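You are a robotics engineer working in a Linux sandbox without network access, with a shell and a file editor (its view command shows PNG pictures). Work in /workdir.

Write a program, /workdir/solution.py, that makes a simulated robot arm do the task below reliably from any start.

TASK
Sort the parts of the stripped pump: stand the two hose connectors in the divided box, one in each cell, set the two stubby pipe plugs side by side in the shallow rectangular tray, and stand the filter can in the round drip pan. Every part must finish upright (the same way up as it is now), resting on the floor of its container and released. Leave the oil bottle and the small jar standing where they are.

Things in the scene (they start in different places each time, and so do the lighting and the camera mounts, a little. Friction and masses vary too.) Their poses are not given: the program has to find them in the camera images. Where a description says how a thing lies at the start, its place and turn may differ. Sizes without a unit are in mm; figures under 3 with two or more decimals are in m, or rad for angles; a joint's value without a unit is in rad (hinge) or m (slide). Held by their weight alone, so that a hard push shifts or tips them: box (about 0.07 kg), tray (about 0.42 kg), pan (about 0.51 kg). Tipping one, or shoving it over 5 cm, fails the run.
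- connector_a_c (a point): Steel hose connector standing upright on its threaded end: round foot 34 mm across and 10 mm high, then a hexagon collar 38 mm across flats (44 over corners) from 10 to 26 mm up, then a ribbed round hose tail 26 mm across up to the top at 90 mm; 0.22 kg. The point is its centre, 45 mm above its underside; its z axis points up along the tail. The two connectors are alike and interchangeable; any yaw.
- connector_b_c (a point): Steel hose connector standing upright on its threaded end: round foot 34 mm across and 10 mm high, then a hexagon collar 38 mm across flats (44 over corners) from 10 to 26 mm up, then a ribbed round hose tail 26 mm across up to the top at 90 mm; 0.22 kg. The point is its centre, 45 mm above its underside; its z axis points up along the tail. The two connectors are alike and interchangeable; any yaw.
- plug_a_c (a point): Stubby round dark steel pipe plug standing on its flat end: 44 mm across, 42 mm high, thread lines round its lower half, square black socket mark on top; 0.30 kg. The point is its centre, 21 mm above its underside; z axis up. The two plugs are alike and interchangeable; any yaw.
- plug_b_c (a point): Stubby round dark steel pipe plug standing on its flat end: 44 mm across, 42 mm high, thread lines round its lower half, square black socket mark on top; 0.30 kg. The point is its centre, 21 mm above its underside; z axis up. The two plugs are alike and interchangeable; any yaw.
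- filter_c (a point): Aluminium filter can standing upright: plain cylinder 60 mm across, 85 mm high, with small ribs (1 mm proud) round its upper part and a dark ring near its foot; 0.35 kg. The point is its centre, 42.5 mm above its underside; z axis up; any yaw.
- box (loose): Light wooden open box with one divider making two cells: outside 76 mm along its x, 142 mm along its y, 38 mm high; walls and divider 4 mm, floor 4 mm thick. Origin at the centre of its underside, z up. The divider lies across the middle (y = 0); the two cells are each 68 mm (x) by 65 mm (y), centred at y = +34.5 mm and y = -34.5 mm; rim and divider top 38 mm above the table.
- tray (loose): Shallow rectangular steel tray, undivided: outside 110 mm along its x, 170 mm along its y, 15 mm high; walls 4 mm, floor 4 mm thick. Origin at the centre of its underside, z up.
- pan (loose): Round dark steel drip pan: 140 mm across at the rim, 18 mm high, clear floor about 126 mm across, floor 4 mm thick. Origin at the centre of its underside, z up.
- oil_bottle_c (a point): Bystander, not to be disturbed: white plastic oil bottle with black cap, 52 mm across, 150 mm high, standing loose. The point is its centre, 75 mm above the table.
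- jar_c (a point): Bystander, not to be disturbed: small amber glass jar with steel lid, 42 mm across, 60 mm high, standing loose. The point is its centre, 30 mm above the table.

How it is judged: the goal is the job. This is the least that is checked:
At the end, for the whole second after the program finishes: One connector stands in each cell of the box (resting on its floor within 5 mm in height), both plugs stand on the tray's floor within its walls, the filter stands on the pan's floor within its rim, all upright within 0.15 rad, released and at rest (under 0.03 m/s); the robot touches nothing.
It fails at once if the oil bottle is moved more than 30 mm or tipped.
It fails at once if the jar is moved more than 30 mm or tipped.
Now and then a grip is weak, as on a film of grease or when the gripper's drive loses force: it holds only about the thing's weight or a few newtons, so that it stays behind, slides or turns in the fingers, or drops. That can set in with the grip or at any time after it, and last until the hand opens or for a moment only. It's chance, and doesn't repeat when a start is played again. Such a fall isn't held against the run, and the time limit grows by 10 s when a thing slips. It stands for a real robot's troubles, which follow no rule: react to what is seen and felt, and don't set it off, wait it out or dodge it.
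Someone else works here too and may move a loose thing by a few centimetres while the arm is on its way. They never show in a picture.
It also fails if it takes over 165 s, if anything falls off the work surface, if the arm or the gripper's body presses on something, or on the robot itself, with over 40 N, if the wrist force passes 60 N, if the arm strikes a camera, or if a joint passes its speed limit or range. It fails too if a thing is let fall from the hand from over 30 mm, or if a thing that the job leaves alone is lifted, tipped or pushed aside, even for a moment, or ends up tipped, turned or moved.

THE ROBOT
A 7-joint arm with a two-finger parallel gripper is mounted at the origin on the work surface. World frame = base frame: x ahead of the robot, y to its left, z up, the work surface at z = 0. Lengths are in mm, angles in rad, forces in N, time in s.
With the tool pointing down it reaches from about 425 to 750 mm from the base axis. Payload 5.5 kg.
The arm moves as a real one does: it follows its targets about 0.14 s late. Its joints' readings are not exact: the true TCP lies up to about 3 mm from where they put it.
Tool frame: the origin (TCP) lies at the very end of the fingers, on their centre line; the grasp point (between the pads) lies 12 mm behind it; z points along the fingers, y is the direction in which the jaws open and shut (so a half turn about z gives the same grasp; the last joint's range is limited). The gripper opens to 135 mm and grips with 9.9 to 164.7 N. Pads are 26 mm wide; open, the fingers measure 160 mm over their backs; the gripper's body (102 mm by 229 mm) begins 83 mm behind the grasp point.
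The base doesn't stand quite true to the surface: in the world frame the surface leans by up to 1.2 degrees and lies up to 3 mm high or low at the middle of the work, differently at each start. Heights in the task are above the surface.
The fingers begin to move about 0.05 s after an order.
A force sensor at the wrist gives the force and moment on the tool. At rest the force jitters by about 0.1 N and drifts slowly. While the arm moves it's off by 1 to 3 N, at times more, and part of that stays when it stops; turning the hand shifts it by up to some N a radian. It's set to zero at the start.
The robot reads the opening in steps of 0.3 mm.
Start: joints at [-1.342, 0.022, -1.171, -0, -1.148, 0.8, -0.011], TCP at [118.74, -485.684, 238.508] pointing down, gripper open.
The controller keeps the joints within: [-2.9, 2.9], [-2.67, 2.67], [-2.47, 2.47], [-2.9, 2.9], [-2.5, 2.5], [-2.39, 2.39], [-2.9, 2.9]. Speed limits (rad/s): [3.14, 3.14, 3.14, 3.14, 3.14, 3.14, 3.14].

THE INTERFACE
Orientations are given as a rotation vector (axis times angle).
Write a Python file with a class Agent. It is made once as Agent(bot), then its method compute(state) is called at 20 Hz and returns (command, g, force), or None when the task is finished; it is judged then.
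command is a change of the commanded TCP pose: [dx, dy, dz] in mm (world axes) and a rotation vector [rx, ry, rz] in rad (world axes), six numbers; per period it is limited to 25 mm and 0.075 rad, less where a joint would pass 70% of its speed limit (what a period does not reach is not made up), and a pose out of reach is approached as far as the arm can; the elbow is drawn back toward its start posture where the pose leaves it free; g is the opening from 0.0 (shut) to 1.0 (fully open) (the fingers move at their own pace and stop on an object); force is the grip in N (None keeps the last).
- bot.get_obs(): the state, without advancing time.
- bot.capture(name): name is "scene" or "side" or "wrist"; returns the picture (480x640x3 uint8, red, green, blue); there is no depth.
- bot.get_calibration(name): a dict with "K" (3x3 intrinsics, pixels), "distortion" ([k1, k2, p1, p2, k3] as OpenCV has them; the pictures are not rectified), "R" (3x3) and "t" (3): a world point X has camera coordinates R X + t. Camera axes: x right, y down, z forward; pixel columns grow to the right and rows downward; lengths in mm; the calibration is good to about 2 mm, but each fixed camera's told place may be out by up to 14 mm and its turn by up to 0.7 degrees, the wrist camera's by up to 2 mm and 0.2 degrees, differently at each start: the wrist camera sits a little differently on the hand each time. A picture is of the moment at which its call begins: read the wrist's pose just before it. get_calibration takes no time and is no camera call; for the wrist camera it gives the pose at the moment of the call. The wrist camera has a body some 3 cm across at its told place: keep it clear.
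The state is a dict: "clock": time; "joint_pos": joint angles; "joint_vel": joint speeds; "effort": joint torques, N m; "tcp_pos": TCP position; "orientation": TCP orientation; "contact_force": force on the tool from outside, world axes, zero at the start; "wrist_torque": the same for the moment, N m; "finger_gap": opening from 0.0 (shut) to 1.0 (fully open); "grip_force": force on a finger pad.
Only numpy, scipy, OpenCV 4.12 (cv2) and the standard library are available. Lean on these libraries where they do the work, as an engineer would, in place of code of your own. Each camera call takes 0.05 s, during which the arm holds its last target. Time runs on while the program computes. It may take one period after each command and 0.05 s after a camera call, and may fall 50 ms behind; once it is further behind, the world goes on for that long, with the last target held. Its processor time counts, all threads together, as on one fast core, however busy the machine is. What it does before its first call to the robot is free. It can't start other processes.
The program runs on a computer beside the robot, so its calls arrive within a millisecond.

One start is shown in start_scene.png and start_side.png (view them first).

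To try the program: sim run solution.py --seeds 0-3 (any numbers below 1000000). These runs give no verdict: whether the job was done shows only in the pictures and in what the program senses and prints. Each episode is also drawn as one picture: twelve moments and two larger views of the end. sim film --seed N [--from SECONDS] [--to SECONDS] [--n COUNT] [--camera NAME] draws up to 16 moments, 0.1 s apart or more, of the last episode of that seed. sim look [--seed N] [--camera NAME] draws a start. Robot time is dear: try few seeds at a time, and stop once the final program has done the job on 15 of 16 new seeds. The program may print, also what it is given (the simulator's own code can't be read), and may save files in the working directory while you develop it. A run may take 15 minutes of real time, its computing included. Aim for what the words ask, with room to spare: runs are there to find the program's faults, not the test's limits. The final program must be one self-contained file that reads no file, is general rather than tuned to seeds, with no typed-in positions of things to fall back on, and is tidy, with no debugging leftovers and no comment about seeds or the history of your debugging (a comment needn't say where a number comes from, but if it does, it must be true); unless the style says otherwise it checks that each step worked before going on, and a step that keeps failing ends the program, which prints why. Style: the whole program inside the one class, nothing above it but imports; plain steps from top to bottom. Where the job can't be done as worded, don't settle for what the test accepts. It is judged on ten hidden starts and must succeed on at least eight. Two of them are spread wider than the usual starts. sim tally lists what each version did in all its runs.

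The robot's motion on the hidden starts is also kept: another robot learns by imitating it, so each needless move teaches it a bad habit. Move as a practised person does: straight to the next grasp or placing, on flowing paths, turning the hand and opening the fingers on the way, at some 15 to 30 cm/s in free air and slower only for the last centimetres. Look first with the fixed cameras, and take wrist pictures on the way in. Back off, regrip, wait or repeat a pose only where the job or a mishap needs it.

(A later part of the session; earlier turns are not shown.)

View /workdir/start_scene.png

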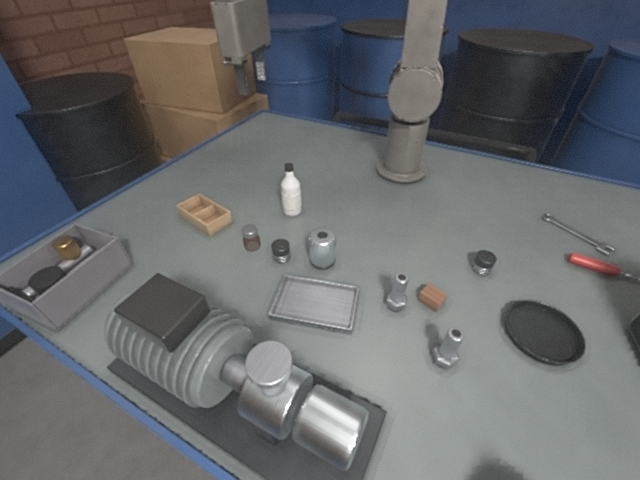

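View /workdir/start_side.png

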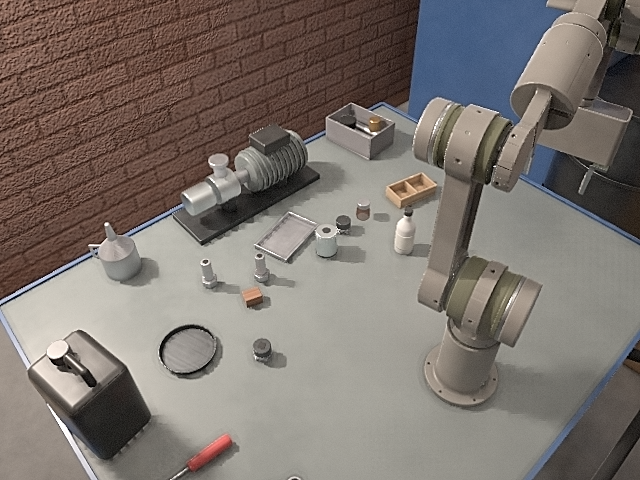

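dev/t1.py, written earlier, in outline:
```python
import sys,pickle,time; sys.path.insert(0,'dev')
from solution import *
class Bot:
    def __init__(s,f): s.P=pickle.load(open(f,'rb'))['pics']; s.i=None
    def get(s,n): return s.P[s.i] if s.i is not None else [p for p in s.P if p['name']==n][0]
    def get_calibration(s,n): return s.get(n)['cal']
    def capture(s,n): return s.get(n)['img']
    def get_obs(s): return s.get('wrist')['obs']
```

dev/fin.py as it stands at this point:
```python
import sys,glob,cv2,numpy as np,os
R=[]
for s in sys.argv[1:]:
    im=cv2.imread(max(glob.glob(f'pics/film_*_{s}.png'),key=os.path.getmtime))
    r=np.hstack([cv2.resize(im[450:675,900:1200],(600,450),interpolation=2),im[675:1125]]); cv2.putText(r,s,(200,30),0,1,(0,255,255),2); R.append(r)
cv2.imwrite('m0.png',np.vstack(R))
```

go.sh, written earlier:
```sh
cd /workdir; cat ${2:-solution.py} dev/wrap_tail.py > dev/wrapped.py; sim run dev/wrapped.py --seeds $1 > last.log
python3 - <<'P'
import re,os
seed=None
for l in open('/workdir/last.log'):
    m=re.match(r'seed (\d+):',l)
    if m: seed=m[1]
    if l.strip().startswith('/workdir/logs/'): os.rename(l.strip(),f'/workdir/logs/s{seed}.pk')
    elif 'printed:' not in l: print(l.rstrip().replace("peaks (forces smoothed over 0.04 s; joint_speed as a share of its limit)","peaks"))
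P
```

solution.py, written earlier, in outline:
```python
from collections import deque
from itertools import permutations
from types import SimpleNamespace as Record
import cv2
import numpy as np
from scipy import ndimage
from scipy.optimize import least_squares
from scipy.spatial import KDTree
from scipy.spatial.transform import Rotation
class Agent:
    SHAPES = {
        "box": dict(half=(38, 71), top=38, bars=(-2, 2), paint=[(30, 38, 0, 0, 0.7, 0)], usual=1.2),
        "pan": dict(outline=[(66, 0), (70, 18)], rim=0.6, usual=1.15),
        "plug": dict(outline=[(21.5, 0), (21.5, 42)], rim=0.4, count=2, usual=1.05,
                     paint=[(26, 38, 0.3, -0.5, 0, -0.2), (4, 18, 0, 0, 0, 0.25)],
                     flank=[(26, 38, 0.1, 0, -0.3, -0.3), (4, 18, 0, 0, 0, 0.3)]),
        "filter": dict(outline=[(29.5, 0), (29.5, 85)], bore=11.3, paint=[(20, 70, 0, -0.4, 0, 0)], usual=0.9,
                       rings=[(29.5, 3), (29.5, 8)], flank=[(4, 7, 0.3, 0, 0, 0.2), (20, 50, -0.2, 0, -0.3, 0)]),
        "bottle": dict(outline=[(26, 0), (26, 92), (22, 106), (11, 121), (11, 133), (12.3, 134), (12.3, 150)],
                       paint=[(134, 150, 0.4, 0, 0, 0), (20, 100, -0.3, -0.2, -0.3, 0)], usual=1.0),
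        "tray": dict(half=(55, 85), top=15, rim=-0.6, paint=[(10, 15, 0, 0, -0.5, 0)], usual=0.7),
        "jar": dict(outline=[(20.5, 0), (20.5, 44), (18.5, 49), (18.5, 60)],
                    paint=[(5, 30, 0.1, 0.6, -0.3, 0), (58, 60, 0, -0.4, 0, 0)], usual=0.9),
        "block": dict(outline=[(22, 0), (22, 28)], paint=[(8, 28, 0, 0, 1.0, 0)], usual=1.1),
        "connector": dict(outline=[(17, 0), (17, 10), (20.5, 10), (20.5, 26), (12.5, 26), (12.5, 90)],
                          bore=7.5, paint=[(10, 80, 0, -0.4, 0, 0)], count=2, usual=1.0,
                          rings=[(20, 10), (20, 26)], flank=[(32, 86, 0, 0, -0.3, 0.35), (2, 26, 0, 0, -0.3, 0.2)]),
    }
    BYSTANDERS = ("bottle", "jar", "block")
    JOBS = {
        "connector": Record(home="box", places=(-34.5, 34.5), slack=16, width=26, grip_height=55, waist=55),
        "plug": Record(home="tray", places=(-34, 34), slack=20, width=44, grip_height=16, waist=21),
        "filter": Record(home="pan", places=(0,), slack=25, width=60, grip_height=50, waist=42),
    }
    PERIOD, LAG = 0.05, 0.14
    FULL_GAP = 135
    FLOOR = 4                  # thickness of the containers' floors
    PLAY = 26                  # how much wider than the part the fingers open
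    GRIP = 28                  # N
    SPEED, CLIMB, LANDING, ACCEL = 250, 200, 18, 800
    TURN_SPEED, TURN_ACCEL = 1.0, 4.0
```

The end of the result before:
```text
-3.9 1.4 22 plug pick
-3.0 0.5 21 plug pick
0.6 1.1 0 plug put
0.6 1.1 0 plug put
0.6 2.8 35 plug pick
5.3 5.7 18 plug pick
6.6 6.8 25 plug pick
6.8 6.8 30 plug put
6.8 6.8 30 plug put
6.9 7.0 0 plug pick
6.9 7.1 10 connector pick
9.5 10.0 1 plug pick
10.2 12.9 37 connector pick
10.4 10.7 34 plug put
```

```bash
cd /workdir && cat > dev/rooms2.py <<'E'
import sys,numpy as np
sys.path.insert(0,'/workdir'); sys.path.insert(0,'/workdir/dev')
from t1 import Bot
import solution as M
for s in (22,21,0,35,18,25,30,10):
    A=M.Agent(Bot(f'data/start{s:02d}.pk')); A.survey(); A.wrist_zero=3.14
    for t in A.things: t.seen_at=1
    for t in A.things:
        j=A.JOBS.get(t.shape.kind)
        if not j: continue
        for tag,g,tg in [('pick',t.pos+(0,0,j.grip_height),t)]+[('put',A.spot(t.shape.kind,p)+(0,0,j.grip_height),A.home_of(t.shape.kind)) for p in j.places]:
            A.gap=j.width+A.PLAY; y=A.choose_yaw(g,tg,A.easy_yaw(g)); P=np.r_[g,y,0][None]
            if A.room(P,tg,A.gap)[0]<8:
                ob=A.obstacles(tg); ob=ob[np.linalg.norm(ob[:,:2]-g[:2],axis=1)<250]; a,c=A.gaps(P,ob,A.gap); r=np.maximum(a,2*(g[2]-c))[0]
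                out={}
                for i,k in np.argwhere(r<14):
                    n=min(A.things,key=lambda t:np.linalg.norm(t.pos[:2]-ob[i,:2])); key=(n.shape.kind,int(np.linalg.norm(n.pos[:2]-g[:2])),int(k)); out[key]=min(out.get(key,99),round(float(r[i,k])))
                print(s,t.shape.kind,tag,g.round(),out)
E
python3 dev/rooms2.py
```

```text
22 plug pick [ 672. -147.   16.] {('plug', 0, 3): -4}
21 plug pick [697. -62.  16.] {('plug', 0, 2): -3, ('plug', 0, 4): 9, ('tray', 117, 0): 7}
0 plug pick [ 661. -147.   16.] {('plug', 0, 3): 7}
0 plug put [498. 517.  20.] {('tray', 34, 3): 1, ('tray', 34, 2): 10}
0 plug put [498. 517.  20.] {('tray', 34, 3): 1, ('tray', 34, 2): 10}
35 plug pick [ 685. -159.   16.] {('plug', 0, 2): 2, ('plug', 0, 3): 3}
18 plug pick [700. 184.  16.] {('plug', 0, 1): 14, ('plug', 0, 2): 8, ('plug', 0, 4): 6}
25 plug pick [676. -94.  16.] {('plug', 0, 3): 7}
30 plug put [506. 511.  20.] {('tray', 34, 3): 7}
30 plug put [506. 511.  20.] {('tray', 34, 3): 7}
10 connector pick [ 697. -150.   55.] {('connector', 0, 3): 1}
```

```bash
cd /workdir && bash dev/go.sh 1015; sim tally | tail -2; python3 dev/show.py N 1015 24 40; python3 dev/show.py g 1015
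```

View /workdir/m.png

```text
seed 1015: ran (35.53 s, 2.28 s of it while the program computed)
  peaks: {'wrist_N': 17.18, 'joint_speed': 0.41}; upsets: ['connector_a was moved 29 mm at 4.2 s']
    All five parts are put away after 34.1 s.
seed 1015 drawn, picture: /workdir/pics/film_105_1015.png
1 run
version 21, dev/wrapped.py: 1 runs, on seeds 1015; peak wrist force 17 N, highest fall 0 mm, largest shift of a thing to be left alone 0 mm
The program as it stands hasn't run.
25.68 ARRIVED None room 0.0 q7 0.6 plane [1.83, 1.8, 0.82]
26.18 TOUCH None lowered 5.3
26.73 TRAVEL plug [432.  45.  16.] []
30.03 ARRIVED None room 0.0 q7 -1.85 plane [2.47, 1.61, 0.87]
30.33 TRAVEL tray [608. -66.  31.] []
32.98 ARRIVED None room 0.0 q7 -2.07 plane [2.79, 1.64, 0.85]
33.48 TOUCH None lowered 5.3
```

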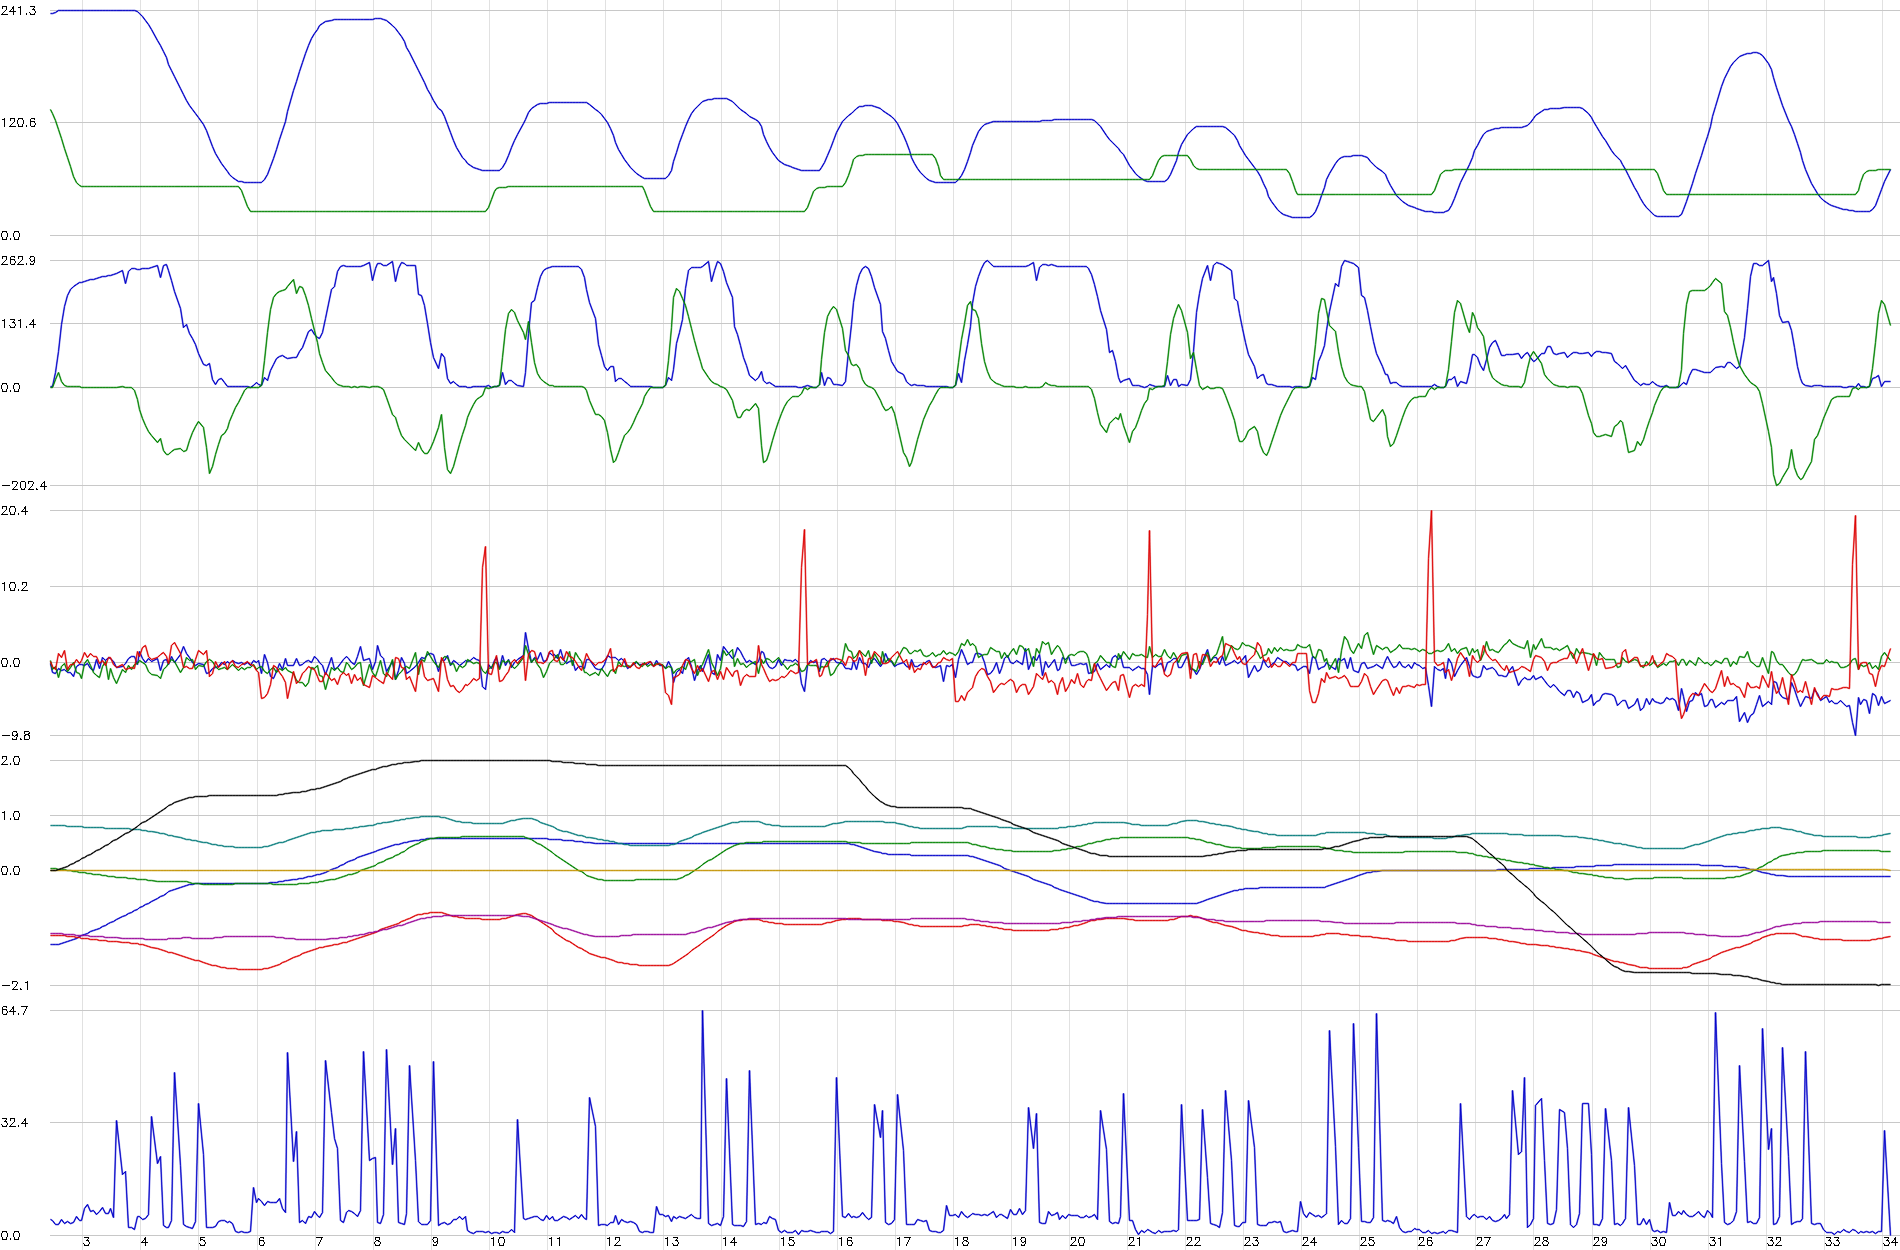

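```bash
cd /workdir && for b in 2000 2004; do sim run solution.py --seeds $b-$((b+3)) | grep -v "drawn\|printed:" | sed 's/(forces.*limit)//'; sim tally | tail -1; python3 dev/fin.py $(seq $b $((b+3))); cp m0.png e$b.png; done
```

View /workdir/e2000.png

View /workdir/e2004.png

```text
seed 2000: ran (36.28 s, 2.03 s of it while the program computed)
  peaks : {'wrist_N': 17.14, 'joint_speed': 0.25}; upsets: ['connector_a was moved 18 mm at 3.8 s']
    12.2 s, connector: it slipped out of the fingers
    All five parts are put away after 35.0 s.
seed 2001: ran (34.19 s, 2.14 s of it while the program computed)
  peaks : {'wrist_N': 18.15, 'joint_speed': 0.33}
    22.8 s, connector: the grip went weak
    All five parts are put away after 32.9 s.
seed 2002: ran (31.59 s, 2.14 s of it while the program computed)
  peaks : {'wrist_N': 18.1, 'joint_speed': 0.39}
    All five parts are put away after 30.3 s.
seed 2003: ran (34.93 s, 2.18 s of it while the program computed)
  peaks : {'wrist_N': 19.36, 'joint_speed': 0.27}
    All five parts are put away after 33.6 s.
4 run
version 22, solution.py as it stands: 4 runs, on seeds 2000-2003; peak wrist force 19 N, highest fall 0 mm, largest shift of a thing to be left alone 0 mm
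seed 2004: ran (33.35 s, 2.1 s of it while the program computed)
  peaks : {'wrist_N': 18.83, 'joint_speed': 0.42}; upsets: ['connector_a was moved 35 mm at 3.7 s']
    All five parts are put away after 32.0 s.
seed 2005: ran (33.58 s, 2.13 s of it while the program computed)
  peaks : {'wrist_N': 23.74, 'joint_speed': 0.51}; upsets: ['connector_a was moved 27 mm at 9.1 s']
    All five parts are put away after 32.3 s.
seed 2006: ran (35.58 s, 1.98 s of it while the program computed)
  peaks : {'wrist_N': 16.87, 'joint_speed': 0.42}; upsets: ['connector_a was moved 24 mm at 3.9 s']
    5.7 s, plug: it slipped out of the fingers
    All five parts are put away after 34.3 s.
seed 2007: ran (35.53 s, 2.23 s of it while the program computed)
  peaks : {'wrist_N': 14.89, 'joint_speed': 0.31}; upsets: ['connector_a was moved 34 mm at 5.1 s']
    11.5 s, plug: it slipped out of the fingers
    All five parts are put away after 34.2 s.
4 run
version 22, solution.py as it stands: 8 runs, on seeds 2000-2007; peak wrist force 24 N, highest fall 3 mm, largest shift of a thing to be left alone 0 mm
```

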